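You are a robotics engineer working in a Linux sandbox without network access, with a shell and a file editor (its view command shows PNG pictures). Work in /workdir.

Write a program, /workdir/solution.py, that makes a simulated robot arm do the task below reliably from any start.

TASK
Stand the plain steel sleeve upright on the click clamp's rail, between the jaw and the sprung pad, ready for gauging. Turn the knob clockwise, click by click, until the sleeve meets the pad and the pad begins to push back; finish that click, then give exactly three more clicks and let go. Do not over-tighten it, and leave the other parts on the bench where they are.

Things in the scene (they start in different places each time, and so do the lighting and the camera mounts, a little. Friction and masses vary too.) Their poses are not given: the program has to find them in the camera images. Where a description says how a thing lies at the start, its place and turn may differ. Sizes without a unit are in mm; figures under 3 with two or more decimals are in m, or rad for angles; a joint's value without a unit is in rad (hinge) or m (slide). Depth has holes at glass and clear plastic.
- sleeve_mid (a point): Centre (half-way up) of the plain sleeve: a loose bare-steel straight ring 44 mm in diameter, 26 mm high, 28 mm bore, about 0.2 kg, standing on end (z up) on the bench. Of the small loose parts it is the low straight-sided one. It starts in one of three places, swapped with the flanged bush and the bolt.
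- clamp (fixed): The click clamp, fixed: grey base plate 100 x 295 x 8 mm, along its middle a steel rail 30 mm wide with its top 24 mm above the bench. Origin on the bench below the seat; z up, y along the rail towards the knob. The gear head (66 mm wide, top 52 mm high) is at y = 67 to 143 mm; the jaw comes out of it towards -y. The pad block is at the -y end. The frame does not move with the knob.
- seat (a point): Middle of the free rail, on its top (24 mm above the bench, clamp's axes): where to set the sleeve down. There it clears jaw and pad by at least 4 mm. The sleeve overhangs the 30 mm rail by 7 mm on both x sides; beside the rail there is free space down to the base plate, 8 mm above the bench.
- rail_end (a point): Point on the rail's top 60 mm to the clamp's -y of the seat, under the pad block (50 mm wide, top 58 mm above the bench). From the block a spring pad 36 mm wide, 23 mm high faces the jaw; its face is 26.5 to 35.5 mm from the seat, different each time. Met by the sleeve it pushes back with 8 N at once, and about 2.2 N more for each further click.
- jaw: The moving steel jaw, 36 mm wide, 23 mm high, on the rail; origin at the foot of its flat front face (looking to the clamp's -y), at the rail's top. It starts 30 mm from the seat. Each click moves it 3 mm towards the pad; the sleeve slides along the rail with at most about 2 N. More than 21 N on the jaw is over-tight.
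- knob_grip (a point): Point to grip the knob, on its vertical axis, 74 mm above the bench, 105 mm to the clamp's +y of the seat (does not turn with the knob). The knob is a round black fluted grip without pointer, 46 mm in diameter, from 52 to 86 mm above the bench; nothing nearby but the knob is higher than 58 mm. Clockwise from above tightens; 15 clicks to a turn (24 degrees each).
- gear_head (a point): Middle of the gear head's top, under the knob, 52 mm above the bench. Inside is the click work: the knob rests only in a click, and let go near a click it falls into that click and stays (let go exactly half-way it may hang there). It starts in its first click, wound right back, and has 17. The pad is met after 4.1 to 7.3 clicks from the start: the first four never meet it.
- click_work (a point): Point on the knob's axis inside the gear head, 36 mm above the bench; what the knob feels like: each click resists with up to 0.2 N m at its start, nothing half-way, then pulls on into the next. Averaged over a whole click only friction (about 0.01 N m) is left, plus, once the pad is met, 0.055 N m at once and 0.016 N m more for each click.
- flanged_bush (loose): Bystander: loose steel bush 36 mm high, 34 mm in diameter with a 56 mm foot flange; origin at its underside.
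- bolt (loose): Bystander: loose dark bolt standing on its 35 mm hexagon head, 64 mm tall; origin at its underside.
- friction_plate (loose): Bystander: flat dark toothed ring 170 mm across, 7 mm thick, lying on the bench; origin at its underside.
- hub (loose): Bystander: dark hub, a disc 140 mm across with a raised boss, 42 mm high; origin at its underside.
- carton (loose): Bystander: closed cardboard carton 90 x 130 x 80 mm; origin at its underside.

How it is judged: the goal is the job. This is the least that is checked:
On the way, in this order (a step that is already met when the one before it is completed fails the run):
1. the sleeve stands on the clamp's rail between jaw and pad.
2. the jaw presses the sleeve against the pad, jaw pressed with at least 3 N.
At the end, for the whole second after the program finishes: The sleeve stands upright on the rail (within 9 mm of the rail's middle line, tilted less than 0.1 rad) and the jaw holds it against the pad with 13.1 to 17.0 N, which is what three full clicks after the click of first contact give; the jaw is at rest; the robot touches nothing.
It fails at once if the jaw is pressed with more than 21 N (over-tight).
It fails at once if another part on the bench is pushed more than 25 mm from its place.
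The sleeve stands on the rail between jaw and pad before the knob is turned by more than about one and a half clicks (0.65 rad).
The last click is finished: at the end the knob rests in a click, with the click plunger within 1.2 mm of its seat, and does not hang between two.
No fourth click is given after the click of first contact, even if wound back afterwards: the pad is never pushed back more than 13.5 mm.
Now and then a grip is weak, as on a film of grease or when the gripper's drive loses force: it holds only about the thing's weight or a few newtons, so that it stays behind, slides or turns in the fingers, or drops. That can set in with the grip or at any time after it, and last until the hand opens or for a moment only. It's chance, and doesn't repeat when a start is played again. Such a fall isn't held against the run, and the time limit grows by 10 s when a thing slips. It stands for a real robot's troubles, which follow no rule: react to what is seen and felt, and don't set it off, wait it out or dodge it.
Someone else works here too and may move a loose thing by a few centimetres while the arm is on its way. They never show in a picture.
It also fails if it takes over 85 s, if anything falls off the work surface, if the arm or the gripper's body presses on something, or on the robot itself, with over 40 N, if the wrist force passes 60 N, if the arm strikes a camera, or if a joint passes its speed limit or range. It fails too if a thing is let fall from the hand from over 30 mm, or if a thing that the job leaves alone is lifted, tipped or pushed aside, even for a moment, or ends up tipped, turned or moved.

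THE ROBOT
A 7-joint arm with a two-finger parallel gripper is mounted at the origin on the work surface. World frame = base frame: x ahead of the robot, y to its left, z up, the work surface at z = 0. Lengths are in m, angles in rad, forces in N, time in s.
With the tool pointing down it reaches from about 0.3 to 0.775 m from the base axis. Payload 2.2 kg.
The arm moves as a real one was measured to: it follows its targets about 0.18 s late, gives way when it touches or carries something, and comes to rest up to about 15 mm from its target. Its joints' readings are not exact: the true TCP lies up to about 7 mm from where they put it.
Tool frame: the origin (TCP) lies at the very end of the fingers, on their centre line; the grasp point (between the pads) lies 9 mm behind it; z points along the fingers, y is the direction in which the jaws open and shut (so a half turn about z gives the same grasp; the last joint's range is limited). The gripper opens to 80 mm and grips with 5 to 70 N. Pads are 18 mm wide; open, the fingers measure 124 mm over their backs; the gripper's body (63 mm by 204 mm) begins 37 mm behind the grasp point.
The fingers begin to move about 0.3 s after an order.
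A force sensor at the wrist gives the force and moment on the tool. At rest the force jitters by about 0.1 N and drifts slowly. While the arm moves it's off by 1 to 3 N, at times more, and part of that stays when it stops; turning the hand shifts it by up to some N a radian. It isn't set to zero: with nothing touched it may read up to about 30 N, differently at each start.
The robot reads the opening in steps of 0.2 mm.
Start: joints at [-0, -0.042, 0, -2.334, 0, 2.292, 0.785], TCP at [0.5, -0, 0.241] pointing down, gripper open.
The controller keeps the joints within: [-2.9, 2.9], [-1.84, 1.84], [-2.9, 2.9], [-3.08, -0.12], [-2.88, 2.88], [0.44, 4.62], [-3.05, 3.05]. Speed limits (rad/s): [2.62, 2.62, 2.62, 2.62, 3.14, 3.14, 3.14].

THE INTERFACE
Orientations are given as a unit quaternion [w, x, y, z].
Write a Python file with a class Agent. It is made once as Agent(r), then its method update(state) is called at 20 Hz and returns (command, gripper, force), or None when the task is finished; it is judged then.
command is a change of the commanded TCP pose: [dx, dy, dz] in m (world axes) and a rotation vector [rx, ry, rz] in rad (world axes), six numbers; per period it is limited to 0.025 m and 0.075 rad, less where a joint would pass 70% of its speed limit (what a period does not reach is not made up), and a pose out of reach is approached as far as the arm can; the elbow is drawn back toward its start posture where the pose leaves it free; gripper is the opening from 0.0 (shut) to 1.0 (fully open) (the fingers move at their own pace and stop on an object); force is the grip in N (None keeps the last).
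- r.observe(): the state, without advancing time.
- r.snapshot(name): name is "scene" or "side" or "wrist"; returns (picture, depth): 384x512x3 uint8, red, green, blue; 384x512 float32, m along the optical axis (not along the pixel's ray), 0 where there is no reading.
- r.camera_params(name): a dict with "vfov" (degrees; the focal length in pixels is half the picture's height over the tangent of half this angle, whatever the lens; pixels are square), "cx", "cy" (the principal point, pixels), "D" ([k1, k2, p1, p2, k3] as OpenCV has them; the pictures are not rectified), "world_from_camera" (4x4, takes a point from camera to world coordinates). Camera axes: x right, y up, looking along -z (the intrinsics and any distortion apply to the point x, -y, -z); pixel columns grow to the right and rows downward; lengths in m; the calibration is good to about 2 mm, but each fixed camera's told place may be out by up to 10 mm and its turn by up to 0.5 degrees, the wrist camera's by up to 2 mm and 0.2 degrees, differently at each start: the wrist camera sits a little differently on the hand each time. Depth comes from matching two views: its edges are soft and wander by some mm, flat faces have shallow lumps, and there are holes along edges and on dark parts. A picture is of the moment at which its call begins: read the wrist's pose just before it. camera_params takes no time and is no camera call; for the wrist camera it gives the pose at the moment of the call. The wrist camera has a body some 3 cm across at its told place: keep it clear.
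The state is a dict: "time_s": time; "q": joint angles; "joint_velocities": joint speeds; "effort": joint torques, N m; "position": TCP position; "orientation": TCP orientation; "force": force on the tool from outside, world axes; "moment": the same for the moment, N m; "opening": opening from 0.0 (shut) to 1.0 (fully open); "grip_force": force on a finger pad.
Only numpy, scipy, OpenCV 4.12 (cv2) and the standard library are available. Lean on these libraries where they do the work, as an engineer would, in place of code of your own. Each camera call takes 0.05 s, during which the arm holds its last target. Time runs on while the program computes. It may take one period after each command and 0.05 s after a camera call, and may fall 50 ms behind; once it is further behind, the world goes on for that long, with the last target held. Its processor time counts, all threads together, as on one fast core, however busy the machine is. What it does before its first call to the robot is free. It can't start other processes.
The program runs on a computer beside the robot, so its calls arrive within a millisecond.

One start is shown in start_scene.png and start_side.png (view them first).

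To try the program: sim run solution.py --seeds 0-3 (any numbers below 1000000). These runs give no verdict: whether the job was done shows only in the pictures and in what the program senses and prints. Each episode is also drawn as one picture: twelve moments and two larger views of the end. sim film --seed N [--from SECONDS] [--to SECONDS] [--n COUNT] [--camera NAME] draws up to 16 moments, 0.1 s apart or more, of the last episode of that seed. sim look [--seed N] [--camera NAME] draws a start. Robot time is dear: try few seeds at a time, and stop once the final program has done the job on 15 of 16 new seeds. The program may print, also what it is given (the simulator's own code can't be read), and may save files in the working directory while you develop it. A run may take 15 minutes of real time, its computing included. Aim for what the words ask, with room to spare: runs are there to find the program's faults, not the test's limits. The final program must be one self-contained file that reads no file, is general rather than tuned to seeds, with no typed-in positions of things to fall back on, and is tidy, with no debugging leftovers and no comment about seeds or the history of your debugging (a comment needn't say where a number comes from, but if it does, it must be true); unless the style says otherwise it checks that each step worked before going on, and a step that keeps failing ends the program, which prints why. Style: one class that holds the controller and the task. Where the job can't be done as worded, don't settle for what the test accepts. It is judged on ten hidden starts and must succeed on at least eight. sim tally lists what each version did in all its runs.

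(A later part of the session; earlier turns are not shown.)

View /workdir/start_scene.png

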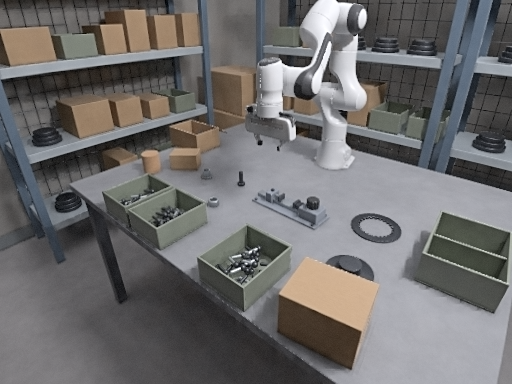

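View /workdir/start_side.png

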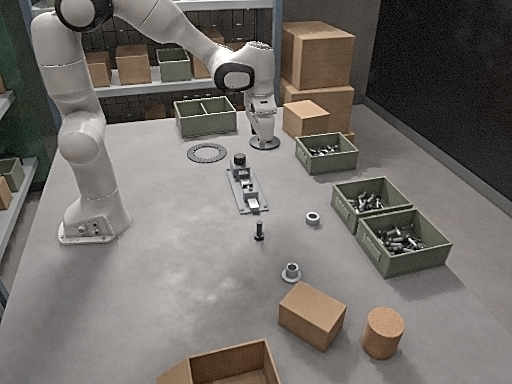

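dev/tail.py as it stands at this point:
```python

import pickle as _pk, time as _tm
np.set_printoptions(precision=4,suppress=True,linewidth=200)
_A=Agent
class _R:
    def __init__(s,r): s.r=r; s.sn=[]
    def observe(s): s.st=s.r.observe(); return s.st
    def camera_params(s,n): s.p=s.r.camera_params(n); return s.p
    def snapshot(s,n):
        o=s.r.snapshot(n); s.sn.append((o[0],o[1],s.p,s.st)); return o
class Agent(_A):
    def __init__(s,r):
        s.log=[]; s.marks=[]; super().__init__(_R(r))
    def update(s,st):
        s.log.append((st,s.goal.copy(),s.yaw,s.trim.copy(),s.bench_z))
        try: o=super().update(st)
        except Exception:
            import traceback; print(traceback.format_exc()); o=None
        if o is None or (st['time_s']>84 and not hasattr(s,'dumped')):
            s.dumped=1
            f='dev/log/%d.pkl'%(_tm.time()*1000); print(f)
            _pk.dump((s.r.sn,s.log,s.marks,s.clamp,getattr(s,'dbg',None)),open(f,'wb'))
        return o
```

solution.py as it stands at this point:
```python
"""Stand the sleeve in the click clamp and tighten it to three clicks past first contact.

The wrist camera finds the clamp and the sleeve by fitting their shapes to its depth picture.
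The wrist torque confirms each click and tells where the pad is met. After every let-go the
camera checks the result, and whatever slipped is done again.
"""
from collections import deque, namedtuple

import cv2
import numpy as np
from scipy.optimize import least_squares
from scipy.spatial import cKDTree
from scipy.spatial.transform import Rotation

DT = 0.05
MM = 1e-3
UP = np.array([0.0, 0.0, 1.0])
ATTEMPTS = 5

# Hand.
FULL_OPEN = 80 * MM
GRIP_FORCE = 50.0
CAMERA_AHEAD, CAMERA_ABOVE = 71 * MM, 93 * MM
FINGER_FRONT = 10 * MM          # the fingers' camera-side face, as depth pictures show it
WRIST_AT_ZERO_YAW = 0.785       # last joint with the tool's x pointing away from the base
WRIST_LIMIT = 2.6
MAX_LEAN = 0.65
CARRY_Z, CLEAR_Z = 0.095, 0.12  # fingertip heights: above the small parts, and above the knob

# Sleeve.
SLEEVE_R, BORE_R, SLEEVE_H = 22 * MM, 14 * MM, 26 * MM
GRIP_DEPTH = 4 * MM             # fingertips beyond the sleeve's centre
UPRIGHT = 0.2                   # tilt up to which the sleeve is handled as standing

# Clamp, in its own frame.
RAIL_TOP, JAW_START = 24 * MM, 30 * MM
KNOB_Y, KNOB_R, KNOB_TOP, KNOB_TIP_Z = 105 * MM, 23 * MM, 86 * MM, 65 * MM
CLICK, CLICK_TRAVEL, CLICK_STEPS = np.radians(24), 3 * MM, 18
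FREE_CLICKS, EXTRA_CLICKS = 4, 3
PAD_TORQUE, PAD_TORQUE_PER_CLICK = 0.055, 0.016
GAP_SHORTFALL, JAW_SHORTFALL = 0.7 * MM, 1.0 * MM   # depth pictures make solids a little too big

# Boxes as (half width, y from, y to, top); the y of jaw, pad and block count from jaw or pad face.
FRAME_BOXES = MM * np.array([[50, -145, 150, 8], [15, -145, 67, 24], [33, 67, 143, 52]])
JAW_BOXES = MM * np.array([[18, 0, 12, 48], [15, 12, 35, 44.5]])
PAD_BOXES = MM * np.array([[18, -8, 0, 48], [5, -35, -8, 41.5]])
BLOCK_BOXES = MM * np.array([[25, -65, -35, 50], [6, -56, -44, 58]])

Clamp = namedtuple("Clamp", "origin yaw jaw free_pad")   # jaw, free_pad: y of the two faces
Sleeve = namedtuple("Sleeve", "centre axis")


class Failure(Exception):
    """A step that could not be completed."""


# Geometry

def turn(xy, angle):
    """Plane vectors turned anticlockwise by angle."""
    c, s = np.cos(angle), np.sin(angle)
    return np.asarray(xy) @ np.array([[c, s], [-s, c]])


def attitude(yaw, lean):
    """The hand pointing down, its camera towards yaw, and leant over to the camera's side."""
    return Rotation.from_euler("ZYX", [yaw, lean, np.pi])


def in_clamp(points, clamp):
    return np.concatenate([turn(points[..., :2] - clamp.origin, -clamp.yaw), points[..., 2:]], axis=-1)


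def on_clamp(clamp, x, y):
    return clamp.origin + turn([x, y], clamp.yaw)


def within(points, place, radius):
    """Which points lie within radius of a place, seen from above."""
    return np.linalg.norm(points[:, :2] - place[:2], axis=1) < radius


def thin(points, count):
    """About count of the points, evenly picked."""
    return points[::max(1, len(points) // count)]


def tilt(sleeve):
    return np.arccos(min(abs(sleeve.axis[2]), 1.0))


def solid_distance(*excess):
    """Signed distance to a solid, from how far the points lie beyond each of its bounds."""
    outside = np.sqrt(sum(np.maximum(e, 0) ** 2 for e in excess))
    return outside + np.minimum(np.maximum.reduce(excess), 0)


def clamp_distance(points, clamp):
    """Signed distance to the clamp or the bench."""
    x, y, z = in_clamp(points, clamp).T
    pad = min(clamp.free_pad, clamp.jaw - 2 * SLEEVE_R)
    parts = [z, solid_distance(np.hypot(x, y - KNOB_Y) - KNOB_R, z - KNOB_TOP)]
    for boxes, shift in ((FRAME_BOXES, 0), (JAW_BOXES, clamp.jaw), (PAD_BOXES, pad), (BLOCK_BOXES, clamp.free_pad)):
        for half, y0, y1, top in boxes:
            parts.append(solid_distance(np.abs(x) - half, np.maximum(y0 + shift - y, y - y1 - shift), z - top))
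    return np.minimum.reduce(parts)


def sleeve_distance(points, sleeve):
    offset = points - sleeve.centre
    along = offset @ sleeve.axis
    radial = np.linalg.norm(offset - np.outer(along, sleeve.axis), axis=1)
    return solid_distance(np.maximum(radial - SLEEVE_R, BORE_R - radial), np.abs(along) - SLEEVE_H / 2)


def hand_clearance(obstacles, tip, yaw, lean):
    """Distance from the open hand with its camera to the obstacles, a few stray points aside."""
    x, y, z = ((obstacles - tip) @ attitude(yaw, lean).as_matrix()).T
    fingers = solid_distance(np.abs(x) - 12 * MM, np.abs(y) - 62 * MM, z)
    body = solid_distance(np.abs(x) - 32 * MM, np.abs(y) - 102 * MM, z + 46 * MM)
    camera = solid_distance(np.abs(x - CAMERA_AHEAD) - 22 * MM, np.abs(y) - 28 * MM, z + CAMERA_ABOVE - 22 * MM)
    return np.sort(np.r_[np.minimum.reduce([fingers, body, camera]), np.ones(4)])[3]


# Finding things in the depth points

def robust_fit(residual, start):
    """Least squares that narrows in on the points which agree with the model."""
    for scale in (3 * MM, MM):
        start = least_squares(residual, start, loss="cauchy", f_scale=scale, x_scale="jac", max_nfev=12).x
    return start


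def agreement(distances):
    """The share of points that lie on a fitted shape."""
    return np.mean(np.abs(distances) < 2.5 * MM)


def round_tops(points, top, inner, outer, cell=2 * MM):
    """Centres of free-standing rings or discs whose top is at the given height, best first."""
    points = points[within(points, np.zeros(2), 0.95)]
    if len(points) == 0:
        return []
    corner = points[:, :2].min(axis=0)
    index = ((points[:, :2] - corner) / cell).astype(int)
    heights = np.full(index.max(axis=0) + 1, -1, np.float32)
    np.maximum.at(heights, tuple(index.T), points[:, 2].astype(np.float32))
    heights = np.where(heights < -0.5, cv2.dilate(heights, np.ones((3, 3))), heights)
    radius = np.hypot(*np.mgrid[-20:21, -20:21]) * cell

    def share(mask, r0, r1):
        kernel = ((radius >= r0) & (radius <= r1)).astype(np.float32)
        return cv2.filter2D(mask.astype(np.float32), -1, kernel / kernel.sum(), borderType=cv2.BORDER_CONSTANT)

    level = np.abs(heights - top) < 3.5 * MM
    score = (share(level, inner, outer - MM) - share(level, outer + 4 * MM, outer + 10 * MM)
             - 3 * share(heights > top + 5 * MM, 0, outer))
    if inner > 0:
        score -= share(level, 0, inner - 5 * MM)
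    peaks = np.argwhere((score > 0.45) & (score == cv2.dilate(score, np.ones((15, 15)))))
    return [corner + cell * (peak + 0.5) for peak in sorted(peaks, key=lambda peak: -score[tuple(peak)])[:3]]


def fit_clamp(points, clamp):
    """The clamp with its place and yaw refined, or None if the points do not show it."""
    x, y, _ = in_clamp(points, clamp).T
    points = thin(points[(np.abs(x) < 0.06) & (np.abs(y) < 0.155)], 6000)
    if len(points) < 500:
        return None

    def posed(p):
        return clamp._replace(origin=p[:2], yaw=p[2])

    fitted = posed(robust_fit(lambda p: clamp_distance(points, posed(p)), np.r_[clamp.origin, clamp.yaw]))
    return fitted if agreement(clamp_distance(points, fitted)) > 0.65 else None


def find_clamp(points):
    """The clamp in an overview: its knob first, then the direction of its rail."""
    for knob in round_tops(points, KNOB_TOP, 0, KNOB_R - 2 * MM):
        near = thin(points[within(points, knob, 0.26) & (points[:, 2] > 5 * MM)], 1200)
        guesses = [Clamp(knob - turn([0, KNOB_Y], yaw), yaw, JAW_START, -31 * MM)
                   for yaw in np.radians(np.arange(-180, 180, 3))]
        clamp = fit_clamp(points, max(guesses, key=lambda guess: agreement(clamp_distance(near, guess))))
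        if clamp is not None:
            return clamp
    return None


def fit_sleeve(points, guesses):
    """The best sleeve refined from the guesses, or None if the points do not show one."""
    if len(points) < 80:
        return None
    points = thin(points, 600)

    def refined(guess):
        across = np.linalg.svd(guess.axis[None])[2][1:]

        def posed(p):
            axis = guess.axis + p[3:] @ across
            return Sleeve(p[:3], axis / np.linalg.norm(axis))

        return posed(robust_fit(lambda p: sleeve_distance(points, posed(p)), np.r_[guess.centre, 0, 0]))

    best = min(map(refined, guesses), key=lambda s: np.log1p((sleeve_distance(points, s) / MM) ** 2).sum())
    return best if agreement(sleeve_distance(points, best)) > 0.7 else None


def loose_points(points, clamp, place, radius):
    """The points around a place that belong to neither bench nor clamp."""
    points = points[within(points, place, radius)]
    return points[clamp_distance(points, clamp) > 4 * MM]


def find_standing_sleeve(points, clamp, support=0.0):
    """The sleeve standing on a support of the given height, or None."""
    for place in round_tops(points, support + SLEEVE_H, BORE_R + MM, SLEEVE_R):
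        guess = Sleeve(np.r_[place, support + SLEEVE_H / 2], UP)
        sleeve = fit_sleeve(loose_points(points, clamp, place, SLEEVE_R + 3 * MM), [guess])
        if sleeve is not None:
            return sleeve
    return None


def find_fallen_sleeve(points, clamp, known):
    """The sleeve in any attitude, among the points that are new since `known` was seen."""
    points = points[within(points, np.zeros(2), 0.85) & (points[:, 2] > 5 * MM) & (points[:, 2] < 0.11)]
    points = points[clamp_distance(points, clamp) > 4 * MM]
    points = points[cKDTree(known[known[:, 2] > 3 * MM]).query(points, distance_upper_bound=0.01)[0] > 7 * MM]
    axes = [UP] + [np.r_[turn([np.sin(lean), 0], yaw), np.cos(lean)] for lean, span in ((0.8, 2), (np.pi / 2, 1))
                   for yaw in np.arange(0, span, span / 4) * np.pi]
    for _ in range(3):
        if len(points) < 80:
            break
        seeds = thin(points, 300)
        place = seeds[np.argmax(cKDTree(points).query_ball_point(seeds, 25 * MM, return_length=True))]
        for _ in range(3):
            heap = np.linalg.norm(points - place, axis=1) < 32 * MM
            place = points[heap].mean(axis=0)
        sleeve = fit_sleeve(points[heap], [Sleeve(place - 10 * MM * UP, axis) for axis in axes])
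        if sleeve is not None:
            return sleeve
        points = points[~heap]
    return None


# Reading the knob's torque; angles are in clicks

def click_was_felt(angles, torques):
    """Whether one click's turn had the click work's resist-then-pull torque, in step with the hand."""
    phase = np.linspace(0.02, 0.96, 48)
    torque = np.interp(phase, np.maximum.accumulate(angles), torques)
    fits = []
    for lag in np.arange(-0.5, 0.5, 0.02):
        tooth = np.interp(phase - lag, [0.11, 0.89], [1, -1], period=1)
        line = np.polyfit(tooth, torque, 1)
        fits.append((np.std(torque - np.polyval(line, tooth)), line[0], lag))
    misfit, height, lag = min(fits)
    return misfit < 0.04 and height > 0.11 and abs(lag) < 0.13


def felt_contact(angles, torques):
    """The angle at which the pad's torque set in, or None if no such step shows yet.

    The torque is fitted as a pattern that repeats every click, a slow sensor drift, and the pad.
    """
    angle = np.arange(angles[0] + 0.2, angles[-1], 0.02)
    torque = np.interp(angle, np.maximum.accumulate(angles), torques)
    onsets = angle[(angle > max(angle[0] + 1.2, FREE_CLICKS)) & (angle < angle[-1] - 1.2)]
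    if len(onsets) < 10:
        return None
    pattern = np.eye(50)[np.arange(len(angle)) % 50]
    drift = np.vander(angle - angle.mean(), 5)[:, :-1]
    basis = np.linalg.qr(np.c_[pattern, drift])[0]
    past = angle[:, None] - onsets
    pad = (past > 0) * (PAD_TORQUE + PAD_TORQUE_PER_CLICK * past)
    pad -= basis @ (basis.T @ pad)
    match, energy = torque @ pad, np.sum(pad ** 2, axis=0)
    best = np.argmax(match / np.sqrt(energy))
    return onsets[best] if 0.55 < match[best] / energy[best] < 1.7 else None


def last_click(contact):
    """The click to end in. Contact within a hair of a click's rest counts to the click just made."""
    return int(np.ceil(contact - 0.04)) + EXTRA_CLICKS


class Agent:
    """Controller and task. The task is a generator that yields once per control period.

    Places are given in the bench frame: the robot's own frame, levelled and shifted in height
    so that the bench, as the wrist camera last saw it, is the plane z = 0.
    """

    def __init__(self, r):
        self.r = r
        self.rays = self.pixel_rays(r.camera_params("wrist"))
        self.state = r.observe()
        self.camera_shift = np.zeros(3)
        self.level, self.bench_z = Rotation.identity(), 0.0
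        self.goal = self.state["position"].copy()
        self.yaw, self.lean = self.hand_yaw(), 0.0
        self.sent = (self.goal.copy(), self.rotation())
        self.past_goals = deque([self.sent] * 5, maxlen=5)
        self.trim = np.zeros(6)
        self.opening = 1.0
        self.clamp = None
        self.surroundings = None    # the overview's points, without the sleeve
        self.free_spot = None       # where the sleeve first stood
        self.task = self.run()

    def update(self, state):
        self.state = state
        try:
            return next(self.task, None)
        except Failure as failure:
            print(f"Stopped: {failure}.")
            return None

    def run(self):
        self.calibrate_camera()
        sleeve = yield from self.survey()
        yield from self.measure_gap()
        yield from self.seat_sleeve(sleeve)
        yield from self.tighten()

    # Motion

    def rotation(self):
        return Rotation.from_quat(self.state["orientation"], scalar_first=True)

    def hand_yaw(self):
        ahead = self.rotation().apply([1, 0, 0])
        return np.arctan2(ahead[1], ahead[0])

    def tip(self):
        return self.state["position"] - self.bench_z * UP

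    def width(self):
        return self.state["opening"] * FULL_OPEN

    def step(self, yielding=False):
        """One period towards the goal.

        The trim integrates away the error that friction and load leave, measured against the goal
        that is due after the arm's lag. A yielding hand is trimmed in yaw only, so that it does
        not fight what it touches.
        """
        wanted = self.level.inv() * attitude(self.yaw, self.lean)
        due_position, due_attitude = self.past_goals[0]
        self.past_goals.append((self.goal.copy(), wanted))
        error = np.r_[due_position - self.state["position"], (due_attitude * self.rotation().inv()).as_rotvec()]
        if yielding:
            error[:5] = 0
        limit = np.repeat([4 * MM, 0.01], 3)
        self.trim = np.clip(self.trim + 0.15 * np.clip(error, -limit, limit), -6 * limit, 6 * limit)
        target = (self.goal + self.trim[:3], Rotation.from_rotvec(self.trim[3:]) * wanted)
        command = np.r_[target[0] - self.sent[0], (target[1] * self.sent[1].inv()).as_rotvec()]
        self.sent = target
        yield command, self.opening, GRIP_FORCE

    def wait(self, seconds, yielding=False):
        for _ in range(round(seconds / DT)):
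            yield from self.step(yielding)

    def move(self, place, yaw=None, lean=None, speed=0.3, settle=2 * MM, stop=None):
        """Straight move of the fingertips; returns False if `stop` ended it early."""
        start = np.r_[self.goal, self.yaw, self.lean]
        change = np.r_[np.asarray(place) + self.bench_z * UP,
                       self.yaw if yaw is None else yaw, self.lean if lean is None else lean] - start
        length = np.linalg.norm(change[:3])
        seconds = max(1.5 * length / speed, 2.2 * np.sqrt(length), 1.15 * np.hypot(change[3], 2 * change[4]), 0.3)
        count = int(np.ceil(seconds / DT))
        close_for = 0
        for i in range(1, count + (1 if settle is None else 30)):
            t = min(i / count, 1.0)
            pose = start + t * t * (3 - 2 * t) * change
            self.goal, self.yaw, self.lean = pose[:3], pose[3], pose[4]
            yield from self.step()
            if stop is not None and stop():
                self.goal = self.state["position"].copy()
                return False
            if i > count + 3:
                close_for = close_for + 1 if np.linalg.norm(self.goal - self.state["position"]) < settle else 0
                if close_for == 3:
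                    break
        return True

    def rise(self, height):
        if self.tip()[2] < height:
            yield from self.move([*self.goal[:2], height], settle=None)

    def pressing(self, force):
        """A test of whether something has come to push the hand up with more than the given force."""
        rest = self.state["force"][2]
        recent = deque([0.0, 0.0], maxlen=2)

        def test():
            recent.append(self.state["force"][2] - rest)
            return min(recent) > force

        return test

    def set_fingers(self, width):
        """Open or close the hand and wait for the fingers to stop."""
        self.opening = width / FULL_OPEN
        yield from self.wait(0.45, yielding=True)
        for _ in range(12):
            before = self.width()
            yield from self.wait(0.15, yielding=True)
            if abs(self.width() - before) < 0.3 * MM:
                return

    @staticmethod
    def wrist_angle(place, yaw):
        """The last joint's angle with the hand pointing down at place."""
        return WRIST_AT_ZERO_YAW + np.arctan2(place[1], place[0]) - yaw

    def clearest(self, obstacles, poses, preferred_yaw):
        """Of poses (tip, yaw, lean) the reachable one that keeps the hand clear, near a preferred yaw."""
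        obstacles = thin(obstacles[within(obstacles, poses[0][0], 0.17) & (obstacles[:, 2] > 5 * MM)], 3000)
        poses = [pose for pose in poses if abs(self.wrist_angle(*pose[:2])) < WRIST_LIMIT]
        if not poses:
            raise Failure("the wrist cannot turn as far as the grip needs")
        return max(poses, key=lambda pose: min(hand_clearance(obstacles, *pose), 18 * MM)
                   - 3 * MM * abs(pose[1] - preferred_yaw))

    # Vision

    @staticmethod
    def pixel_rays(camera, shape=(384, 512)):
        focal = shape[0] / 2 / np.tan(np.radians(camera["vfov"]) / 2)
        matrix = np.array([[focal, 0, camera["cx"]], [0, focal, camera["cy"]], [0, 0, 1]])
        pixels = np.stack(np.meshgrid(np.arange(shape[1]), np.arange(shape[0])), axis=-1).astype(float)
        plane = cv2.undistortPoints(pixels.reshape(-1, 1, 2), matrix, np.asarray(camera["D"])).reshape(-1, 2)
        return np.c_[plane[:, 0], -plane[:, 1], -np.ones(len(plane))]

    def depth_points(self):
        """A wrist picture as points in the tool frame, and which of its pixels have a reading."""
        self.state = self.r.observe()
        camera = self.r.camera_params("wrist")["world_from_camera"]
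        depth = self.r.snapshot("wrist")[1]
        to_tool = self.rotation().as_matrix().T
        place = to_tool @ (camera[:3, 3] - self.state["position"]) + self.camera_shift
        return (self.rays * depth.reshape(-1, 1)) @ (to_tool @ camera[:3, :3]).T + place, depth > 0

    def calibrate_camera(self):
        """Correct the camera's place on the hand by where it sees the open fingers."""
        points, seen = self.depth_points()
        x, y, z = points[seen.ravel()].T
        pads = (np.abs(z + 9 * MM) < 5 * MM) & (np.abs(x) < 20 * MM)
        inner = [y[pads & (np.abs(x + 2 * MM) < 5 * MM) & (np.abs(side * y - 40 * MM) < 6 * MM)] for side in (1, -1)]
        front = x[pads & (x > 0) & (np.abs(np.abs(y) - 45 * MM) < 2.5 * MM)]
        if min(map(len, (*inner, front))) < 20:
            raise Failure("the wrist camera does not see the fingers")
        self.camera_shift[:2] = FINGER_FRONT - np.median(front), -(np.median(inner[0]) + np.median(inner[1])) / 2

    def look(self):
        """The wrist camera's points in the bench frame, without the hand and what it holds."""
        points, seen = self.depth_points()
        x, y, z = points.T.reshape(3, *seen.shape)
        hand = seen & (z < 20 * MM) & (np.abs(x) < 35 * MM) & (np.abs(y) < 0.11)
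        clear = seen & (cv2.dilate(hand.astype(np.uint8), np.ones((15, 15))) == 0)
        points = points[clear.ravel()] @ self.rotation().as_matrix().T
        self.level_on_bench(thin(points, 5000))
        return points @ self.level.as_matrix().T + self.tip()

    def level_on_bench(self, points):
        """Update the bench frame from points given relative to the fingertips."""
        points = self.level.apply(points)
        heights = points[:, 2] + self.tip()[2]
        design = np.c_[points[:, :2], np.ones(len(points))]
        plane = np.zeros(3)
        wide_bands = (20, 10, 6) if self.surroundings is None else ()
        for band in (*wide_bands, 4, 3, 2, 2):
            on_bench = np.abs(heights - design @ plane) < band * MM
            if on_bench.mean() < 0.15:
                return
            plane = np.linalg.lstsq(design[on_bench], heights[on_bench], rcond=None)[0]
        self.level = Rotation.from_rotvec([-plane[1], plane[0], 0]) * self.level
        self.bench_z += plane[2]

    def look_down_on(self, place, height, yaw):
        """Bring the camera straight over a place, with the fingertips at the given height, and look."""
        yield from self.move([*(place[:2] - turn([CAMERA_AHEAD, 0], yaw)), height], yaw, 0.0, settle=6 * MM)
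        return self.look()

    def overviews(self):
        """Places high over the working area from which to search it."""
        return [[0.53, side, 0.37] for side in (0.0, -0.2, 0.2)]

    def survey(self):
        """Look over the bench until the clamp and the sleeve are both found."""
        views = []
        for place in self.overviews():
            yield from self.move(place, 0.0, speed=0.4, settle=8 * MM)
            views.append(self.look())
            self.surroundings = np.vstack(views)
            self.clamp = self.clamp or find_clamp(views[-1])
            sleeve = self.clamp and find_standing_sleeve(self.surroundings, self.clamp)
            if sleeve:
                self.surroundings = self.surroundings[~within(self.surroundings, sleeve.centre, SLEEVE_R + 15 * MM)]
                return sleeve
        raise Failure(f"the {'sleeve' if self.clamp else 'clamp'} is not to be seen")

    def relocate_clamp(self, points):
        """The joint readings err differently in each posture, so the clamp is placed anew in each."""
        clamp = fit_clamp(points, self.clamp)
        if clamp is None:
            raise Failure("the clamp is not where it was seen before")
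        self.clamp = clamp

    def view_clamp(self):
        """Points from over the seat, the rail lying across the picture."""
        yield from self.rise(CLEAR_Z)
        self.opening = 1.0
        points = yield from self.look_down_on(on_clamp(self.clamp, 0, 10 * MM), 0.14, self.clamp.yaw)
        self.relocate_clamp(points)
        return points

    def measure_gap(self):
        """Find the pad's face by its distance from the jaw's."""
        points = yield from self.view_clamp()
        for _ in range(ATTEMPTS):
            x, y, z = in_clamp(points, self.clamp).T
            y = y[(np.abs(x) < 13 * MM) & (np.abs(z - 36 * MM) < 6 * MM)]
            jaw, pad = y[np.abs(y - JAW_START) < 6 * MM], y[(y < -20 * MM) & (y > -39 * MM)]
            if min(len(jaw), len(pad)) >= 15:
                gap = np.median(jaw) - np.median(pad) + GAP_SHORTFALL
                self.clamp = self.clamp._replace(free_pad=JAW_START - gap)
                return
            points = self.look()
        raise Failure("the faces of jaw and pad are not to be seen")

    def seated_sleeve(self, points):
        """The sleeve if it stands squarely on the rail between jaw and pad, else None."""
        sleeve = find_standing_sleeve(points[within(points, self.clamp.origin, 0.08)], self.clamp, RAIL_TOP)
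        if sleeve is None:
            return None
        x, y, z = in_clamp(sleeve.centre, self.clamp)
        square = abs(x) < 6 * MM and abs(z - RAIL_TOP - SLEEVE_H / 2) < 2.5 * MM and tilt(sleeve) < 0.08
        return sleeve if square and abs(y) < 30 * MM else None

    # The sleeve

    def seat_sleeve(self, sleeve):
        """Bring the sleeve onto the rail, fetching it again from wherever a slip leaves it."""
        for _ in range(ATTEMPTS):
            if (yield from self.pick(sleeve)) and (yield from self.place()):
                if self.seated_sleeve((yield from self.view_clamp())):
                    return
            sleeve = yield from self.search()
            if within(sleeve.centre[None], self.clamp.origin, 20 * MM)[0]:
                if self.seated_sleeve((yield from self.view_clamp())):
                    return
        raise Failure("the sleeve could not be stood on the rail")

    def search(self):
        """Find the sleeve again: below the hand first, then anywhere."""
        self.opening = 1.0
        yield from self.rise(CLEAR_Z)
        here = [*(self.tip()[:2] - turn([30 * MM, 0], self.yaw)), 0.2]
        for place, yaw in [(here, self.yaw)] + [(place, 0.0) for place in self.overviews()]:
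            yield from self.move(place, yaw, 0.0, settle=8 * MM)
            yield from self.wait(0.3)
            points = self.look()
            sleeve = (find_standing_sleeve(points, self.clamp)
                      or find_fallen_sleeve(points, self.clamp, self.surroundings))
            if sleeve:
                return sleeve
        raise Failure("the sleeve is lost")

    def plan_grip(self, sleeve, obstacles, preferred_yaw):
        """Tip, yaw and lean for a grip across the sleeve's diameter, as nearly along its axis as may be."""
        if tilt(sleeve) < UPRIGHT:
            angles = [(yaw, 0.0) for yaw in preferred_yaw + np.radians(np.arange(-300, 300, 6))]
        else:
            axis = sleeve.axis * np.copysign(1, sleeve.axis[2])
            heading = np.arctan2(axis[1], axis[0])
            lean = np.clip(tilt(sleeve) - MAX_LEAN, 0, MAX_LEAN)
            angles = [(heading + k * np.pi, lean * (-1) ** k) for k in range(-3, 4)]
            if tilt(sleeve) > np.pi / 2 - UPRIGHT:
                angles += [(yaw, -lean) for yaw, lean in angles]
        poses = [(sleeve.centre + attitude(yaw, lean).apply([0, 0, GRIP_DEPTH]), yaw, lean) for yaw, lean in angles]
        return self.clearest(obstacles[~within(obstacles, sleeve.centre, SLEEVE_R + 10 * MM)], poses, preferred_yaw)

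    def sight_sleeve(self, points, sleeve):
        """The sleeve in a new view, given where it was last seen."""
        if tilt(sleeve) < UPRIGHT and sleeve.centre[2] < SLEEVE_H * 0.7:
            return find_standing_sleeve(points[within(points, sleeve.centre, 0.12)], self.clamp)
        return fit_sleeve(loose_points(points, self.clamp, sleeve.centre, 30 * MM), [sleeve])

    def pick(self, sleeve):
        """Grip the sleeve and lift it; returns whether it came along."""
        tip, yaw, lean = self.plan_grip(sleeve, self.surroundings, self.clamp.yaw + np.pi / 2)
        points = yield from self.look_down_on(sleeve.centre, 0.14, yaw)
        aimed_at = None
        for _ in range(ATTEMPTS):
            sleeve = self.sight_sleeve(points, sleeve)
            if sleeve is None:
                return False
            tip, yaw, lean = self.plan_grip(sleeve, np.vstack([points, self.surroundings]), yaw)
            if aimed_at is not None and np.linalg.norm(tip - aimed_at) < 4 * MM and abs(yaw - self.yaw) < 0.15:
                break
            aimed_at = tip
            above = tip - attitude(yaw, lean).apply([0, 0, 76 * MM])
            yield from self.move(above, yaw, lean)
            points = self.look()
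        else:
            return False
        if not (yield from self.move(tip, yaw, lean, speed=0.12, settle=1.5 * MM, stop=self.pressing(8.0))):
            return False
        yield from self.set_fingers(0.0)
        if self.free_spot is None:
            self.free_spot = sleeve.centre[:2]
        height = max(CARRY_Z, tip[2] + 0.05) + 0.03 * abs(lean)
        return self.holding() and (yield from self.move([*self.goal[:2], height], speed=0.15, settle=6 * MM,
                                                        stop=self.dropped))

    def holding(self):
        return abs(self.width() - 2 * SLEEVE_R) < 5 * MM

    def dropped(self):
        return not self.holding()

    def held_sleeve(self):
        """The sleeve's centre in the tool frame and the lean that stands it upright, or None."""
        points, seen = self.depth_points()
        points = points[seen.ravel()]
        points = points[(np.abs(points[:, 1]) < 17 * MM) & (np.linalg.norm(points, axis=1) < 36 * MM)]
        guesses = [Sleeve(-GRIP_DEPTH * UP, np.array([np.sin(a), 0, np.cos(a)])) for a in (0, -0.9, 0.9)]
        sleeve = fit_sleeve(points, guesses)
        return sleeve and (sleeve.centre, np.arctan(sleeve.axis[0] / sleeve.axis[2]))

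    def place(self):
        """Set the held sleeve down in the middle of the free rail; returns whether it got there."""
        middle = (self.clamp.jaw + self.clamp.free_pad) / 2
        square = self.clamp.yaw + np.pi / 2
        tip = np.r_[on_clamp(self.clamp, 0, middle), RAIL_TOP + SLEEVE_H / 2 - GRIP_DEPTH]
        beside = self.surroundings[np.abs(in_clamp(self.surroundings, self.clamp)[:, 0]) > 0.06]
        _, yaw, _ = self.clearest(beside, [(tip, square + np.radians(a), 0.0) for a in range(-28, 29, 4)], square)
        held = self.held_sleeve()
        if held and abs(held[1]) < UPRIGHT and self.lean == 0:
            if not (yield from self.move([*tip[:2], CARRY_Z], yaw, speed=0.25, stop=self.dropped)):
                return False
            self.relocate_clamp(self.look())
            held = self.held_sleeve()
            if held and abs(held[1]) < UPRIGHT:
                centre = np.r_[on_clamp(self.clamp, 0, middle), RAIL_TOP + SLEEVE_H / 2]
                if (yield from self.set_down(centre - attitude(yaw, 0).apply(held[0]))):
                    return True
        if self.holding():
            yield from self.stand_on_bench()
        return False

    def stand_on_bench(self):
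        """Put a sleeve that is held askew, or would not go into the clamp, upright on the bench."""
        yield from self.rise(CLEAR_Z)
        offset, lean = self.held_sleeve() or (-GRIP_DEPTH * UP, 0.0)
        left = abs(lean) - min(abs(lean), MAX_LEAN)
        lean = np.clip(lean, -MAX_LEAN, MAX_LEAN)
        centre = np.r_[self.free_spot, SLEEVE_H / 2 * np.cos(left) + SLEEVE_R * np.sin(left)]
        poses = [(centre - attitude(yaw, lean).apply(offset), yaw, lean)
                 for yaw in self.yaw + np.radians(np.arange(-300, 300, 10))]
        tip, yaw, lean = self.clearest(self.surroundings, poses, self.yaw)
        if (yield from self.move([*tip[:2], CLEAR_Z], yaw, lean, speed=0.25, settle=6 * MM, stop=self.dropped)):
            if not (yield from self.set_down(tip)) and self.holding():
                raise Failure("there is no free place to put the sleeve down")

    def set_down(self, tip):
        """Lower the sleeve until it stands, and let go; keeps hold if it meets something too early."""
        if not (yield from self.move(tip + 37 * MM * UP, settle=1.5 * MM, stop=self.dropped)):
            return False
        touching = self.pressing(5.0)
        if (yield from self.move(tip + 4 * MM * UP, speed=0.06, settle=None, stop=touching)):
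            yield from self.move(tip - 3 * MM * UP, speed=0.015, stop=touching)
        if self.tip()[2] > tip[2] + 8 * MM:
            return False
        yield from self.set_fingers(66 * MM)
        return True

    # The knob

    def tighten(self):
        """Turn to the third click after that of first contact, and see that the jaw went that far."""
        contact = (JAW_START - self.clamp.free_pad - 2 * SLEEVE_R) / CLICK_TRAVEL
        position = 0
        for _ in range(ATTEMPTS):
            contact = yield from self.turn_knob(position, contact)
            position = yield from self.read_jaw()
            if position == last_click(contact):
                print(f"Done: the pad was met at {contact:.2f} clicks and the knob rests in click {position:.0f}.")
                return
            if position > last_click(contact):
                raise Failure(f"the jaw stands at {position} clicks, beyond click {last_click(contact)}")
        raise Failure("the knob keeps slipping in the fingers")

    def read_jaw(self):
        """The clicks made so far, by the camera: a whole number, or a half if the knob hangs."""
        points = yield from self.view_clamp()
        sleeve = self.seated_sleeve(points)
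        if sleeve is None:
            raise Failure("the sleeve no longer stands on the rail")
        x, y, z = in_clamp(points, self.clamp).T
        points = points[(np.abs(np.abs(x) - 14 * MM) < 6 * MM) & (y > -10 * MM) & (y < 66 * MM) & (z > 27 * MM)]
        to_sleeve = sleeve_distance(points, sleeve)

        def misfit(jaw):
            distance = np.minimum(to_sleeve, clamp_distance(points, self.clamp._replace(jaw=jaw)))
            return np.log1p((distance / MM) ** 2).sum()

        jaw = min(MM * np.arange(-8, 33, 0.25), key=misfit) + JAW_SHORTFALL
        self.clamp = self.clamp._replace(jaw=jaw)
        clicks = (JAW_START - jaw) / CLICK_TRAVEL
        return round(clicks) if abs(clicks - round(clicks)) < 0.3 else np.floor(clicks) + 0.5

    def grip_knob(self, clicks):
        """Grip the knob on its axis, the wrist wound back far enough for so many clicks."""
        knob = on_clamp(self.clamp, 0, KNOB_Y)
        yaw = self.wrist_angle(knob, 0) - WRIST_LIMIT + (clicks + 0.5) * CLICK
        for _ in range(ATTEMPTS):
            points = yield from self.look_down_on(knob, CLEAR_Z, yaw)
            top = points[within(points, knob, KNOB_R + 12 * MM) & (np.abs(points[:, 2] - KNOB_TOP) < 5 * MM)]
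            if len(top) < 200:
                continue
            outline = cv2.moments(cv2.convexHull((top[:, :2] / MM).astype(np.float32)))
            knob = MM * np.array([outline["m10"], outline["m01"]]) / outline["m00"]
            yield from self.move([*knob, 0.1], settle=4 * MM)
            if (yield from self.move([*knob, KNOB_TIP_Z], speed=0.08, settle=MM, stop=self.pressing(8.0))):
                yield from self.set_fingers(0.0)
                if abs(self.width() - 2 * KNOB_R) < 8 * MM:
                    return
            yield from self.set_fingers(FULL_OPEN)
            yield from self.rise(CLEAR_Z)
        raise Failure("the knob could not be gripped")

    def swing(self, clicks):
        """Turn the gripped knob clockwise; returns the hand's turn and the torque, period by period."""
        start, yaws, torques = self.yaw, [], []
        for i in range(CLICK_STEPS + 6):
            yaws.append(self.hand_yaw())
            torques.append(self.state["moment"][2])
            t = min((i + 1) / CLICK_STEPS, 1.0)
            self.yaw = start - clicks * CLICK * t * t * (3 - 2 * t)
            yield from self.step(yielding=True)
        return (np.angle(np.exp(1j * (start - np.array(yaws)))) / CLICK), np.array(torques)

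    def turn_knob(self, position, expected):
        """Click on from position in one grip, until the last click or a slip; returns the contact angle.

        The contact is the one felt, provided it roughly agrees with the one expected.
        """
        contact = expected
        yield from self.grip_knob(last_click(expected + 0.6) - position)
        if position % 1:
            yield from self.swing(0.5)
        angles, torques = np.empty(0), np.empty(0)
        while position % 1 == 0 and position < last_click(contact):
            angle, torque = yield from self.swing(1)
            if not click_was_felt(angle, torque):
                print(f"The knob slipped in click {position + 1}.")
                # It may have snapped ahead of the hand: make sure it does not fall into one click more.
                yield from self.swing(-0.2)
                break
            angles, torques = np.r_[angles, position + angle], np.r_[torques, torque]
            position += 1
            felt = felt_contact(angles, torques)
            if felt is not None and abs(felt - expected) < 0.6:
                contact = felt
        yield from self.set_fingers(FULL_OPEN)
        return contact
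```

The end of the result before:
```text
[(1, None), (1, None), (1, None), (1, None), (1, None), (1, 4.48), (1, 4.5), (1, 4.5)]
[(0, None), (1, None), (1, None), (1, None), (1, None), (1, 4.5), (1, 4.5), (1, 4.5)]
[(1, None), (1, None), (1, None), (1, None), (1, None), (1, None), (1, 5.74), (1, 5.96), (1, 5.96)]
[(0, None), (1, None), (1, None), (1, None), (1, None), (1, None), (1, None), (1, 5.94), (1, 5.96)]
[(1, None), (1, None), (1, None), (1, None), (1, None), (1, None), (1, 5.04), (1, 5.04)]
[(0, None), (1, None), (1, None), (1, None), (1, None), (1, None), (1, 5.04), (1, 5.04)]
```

```bash
cd /workdir; python3 - <<'E'
s=open('solution.py').read()
s=s.replace("""    return onsets[best] if 0.55 < match[best] / energy[best] < 1.7 else None""","""    inside = 2 < best < len(onsets) - 3
    return onsets[best] if inside and 0.55 < match[best] / energy[best] < 1.7 else None""")
s=s.replace("return int(np.ceil(contact - 0.04)) + EXTRA_CLICKS","return max(int(np.ceil(contact - 0.04)), FREE_CLICKS + 1) + EXTRA_CLICKS")
s=s.replace("""            position += 1
""","""            position += 1
            self.clamp = self.clamp._replace(jaw=JAW_START - position * CLICK_TRAVEL)
""")
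open('solution.py','w').write(s)
E
cat > dev/tail.py <<'E'

import pickle as _pk, time as _tm, inspect as _in
np.set_printoptions(precision=4,suppress=True,linewidth=200)
_A=Agent
class _R:
    def __init__(s,r): s.r=r; s.sn=[]
    def observe(s): s.st=s.r.observe(); return s.st
    def camera_params(s,n): s.p=s.r.camera_params(n); return s.p
    def snapshot(s,n):
        o=s.r.snapshot(n); s.sn.append((o[0],o[1],s.p,s.st)); return o
_ag=agreement; _last=[0]
def agreement(d):
    _last[0]=_ag(d); return _last[0]
class Agent(_A):
    def __init__(s,r):
        s.log=[]; s.marks=[]; s.txt=[]; super().__init__(_R(r))
    def say(s,*a): s.txt.append('%.1f '%s.state['time_s']+' '.join(str(x) for x in a))
    def update(s,st):
        s.log.append((st,s.goal.copy(),s.yaw,s.trim.copy(),s.bench_z))
        try: o=super().update(st)
        except Exception:
            import traceback; print(traceback.format_exc()); o=None
        if o is None or (st['time_s']>84 and not hasattr(s,'dumped')):
            s.dumped=1
            f='dev/log/%d.pkl'%(_tm.time()*1000); print(' | '.join(s.txt)); print(f)
            _pk.dump((s.r.sn,s.log,s.marks,tuple(s.clamp or ()),None),open(f,'wb'))
        return o
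    def swing(s,c):
        if not s.marks: s.marks.append(s.state['time_s']-1.3)
        else: s.marks.pop()
        s.marks.append(s.state['time_s']); o=yield from super().swing(c); s.marks.append(s.state['time_s']); return o
    def pick(s,sl):
        s.say('pick',sl.centre,'tilt %.2f ag %.2f'%(tilt(sl),_last[0])); o=yield from super().pick(sl); s.say(o,'w%.1f'%(s.width()*1e3)); return o
    def sight_sleeve(s,p,sl):
        o=super().sight_sleeve(p,sl); s.say('sight',o and 't%.2f'%tilt(o),'ag%.2f'%_last[0]); return o
    def clearest(s,ob,poses,y):
        o=super().clearest(ob,poses,y); c=hand_clearance(thin(ob[within(ob,o[0],.17)&(ob[:,2]>.005)],3000),*o)
        if c<.015: s.say('CLEAR %.1f dyaw %.2f'%(c*1e3,o[1]-y))
        return o
    def held_sleeve(s):
        o=super().held_sleeve(); s.say('held',o and ((o[0]*1e3).round(1),round(float(o[1]),2)),'ag%.2f'%_last[0]); return o
    def set_down(s,tip):
        o=yield from super().set_down(tip); s.say('down',o,((s.tip()-tip)*1e3).round(1)); return o
    def seated_sleeve(s,p):
        o=super().seated_sleeve(p); s.say('seated',o and ((in_clamp(o.centre,s.clamp)*1e3).round(1),round(float(tilt(o)),3)),'ag%.2f'%_last[0]); return o
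    def read_jaw(s):
        o=yield from super().read_jaw(); s.say('jaw %.2f'%((JAW_START-s.clamp.jaw)/CLICK_TRAVEL)); return o
    def turn_knob(s,p,e):
        o=yield from super().turn_knob(p,e); s.say('contact seen %.2f felt %.2f'%(e,o)); return o
#HOOK
E
mkdir -p dev/old; mv dev/log/* dev/old; cat solution.py dev/tail.py > dev/t.py; sim run dev/t.py --seeds 2-9
```

```text
seed 2: ran (45.83 s, 0.38 s of it while the program computed)
  peaks (forces smoothed over 0.04 s; joint_speed as a share of its limit): {'wrist_N': 7.85, 'joint_speed': 0.5}; upsets: ['sleeve was moved 19 mm at 4.4 s']
  printed:
    Done: the pad was met at 5.00 clicks and the knob rests in click 8.
    3.3 pick [ 0.5632 -0.1101  0.0127] tilt 0.02 ag 0.96 | 6.0 sight t0.00 ag0.99 | 7.9 sight t0.00 ag0.99 | 12.2 True w43.0 | 12.2 held (array([ 0.6, -0.1, -4.8]), -0.0) ag0.98 | 15.0 held (array([ 0.5, -0.2, -4.8]), 0.01) ag0.98 | 19.9 down True [ 3.7  0.  -1. ] | 22.8 seated (array([-1. , -0.7, 36.7]), 0.001) ag0.98 | 41.6 contact seen 5.02 felt 5.00 | 44.4 seated (array([ -0.8, -16.5,  36.8]), 0.004) ag0.98 | 44.4 jaw 8.08
    dev/log/1799214401517.pkl
seed 3: ran (48.11 s, 0.41 s of it while the program computed)
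  peaks (forces smoothed over 0.04 s; joint_speed as a share of its limit): {'wrist_N': 6.52, 'joint_speed': 0.58}; upsets: ['sleeve was moved 25 mm at 0.6 s']
  printed:
    Done: the pad was met at 5.90 clicks and the knob rests in click 9.
    3.1 pick [ 0.4869 -0.1262  0.0128] tilt 0.02 ag 0.97 | 5.6 sight t0.00 ag0.98 | 7.5 sight t0.01 ag0.99 | 12.1 True w42.9 | 12.1 held (array([ 1.4, -0.2, -4.1]), 0.0) ag0.98 | 15.3 held (array([ 1.3, -0.2, -3.9]), 0.0) ag0.98 | 20.6 down True [ 0.9 -0.5 -2.3] | 23.4 seated (array([ 0.7, -1.5, 36.8]), 0.004) ag0.99 | 43.6 contact seen 5.91 felt 5.90 | 46.6 seated (array([  0.7, -19.7,  36.8]), 0.007) ag0.98 | 46.6 jaw 9.17
    dev/log/1799214401571.pkl
seed 4: ran (45.78 s, 0.47 s of it while the program computed)
  peaks (forces smoothed over 0.04 s; joint_speed as a share of its limit): {'wrist_N': 7.03, 'joint_speed': 0.58}
  printed:
    Done: the pad was met at 6.02 clicks and the knob rests in click 9.
    3.0 pick [ 0.5111 -0.1545  0.0127] tilt 0.00 ag 0.97 | 5.3 sight t0.01 ag0.99 | 7.3 sight t0.00 ag0.99 | 11.1 True w43.0 | 11.1 held (array([ 1.6, -0.3, -3.3]), 0.01) ag0.97 | 13.6 held (array([ 1.5, -0.3, -3.2]), 0.01) ag0.97 | 18.3 down True [ 2.7  0.  -0.5] | 21.1 seated (array([ 0.1, -1.5, 37. ]), 0.003) ag0.99 | 41.5 contact seen 6.10 felt 6.02 | 44.3 seated (array([ -0.1, -19.6,  37.1]), 0.006) ag0.98 | 44.3 jaw 9.08
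    dev/log/1799214400194.pkl
seed 5: ran (54.53 s, 0.43 s of it while the program computed)
  peaks (forces smoothed over 0.04 s; joint_speed as a share of its limit): {'wrist_N': 7.07, 'joint_speed': 0.6}
  printed:
    Done: the pad was met at 6.04 clicks and the knob rests in click 9.
    3.0 pick [ 0.4762 -0.2069  0.0127] tilt 0.00 ag 0.97 | 5.3 sight t0.00 ag1.00 | 7.3 sight t0.00 ag0.99 | 10.4 False w34.9 | 12.3 pick [ 0.4794 -0.2039  0.013 ] tilt 0.01 ag 0.99 | 13.3 sight t0.00 ag0.99 | 15.3 sight t0.00 ag0.97 | 19.6 True w43.2 | 19.6 held (array([ 0.9, -0.3, -4.5]), 0.0) ag0.98 | 22.3 held (array([ 0.9, -0.3, -4.4]), 0.0) ag0.98 | 27.4 down True [ 2.8  0.1 -2.2] | 30.2 seated (array([ 0.1, -2.3, 37. ]), 0.004) ag0.98 | 50.4 contact seen 6.16 felt 6.04 | 53.0 seated (array([  0.3, -19.7,  37.1]), 0.001) ag0.99 | 53.0 jaw 9.25
    dev/log/1799214410027.pkl
seed 6: ran (47.33 s, 0.48 s of it while the program computed)
  peaks (forces smoothed over 0.04 s; joint_speed as a share of its limit): {'wrist_N': 7.97, 'joint_speed': 0.44}
  printed:
    Done: the pad was met at 5.35 clicks and the knob rests in click 9.
    3.9 pick [ 0.5299 -0.241   0.0123] tilt 0.01 ag 0.97 | 6.4 sight t0.01 ag0.99 | 8.7 sight t0.01 ag0.99 | 12.8 True w43.0 | 12.8 held (array([-0.1, -0.1, -5.3]), -0.0) ag0.99 | 16.2 held (array([ 0. , -0.2, -5.4]), -0.0) ag0.98 | 20.9 down True [3.1 1.2 0.8] | 23.8 seated (array([-0.7, -1. , 36.9]), 0.002) ag0.98 | 43.8 contact seen 5.35 felt 5.35 | 45.9 seated (array([ -0.4, -19.8,  37. ]), 0.004) ag0.99 | 45.9 jaw 9.17
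    dev/log/1799214432404.pkl
seed 7: ran (49.03 s, 0.53 s of it while the program computed)
  peaks (forces smoothed over 0.04 s; joint_speed as a share of its limit): {'wrist_N': 8.06, 'joint_speed': 0.48}
  printed:
    Done: the pad was met at 4.60 clicks and the knob rests in click 8.
    3.4 pick [ 0.3759 -0.2691  0.0129] tilt 0.00 ag 0.95 | 6.7 sight t0.00 ag0.99 | 8.8 sight t0.00 ag0.98 | 13.4 True w42.9 | 13.4 held (array([ 1.5, -0.3, -4.5]), -0.0) ag0.99 | 18.0 held (array([ 1.5, -0.3, -4.4]), 0.0) ag0.98 | 23.1 down True [ 1.   0.1 -3.3] | 25.9 seated (array([ 1.5,  0.3, 37. ]), 0.004) ag0.99 | 44.7 contact seen 4.70 felt 4.60 | 47.5 seated (array([  1.2, -16.3,  37.1]), 0.004) ag0.98 | 47.5 jaw 8.08
    dev/log/1799214434118.pkl
seed 8: ran (48.85 s, 0.35 s of it while the program computed)
  peaks (forces smoothed over 0.04 s; joint_speed as a share of its limit): {'wrist_N': 7.68, 'joint_speed': 0.46}; upsets: ['sleeve was moved 16 mm at 5.2 s']
  printed:
    Done: the pad was met at 6.04 clicks and the knob rests in click 9.
    3.2 pick [ 0.549  -0.3032  0.0124] tilt 0.03 ag 0.97 | 6.4 sight t0.01 ag1.00 | 8.7 sight t0.00 ag0.99 | 13.3 True w43.0 | 13.3 held (array([ 1.1, -0.2, -4.9]), -0.0) ag0.97 | 17.6 held (array([ 0.9, -0.2, -4.9]), 0.0) ag0.98 | 21.9 down True [ 1.3  0.2 -3.9] | 24.8 seated (array([ 0.2, -2. , 36.7]), 0.008) ag0.99 | 44.9 contact seen 6.06 felt 6.04 | 47.4 seated (array([ -0. , -19.5,  36.9]), 0.003) ag0.97 | 47.4 jaw 9.25
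    dev/log/1799214434875.pkl
seed 9: ran (47.93 s, 0.38 s of it while the program computed)
  peaks (forces smoothed over 0.04 s; joint_speed as a share of its limit): {'wrist_N': 6.65, 'joint_speed': 0.47}; upsets: ['sleeve was moved 22 mm at 5.3 s']
  printed:
    Done: the pad was met at 4.46 clicks and the knob rests in click 8.
    3.5 pick [ 0.476  -0.298   0.0125] tilt 0.02 ag 0.96 | 6.5 sight t0.00 ag0.99 | 8.8 sight t0.01 ag0.99 | 13.3 True w43.0 | 13.3 held (array([ 0.9, -0.3, -6.7]), 0.0) ag0.98 | 17.8 held (array([ 0.8, -0.3, -6.7]), 0.01) ag0.98 | 22.9 down True [ 1.5  0.4 -1.8] | 25.8 seated (array([ 1.7,  0.1, 36.7]), 0.008) ag0.99 | 44.2 contact seen 4.53 felt 4.46 | 46.5 seated (array([  1.6, -16.4,  36.7]), 0.007) ag0.98 | 46.5 jaw 8.17
    dev/log/1799214442597.pkl
seed 2 drawn, picture: /workdir/pics/film_19_2.png
seed 3 drawn, picture: /workdir/pics/film_19_3.png
seed 4 drawn, picture: /workdir/pics/film_19_4.png
seed 5 drawn, picture: /workdir/pics/film_19_5.png
seed 6 drawn, picture: /workdir/pics/film_19_6.png
seed 7 drawn, picture: /workdir/pics/film_19_7.png
seed 8 drawn, picture: /workdir/pics/film_19_8.png
seed 9 drawn, picture: /workdir/pics/film_19_9.png
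8 run
```

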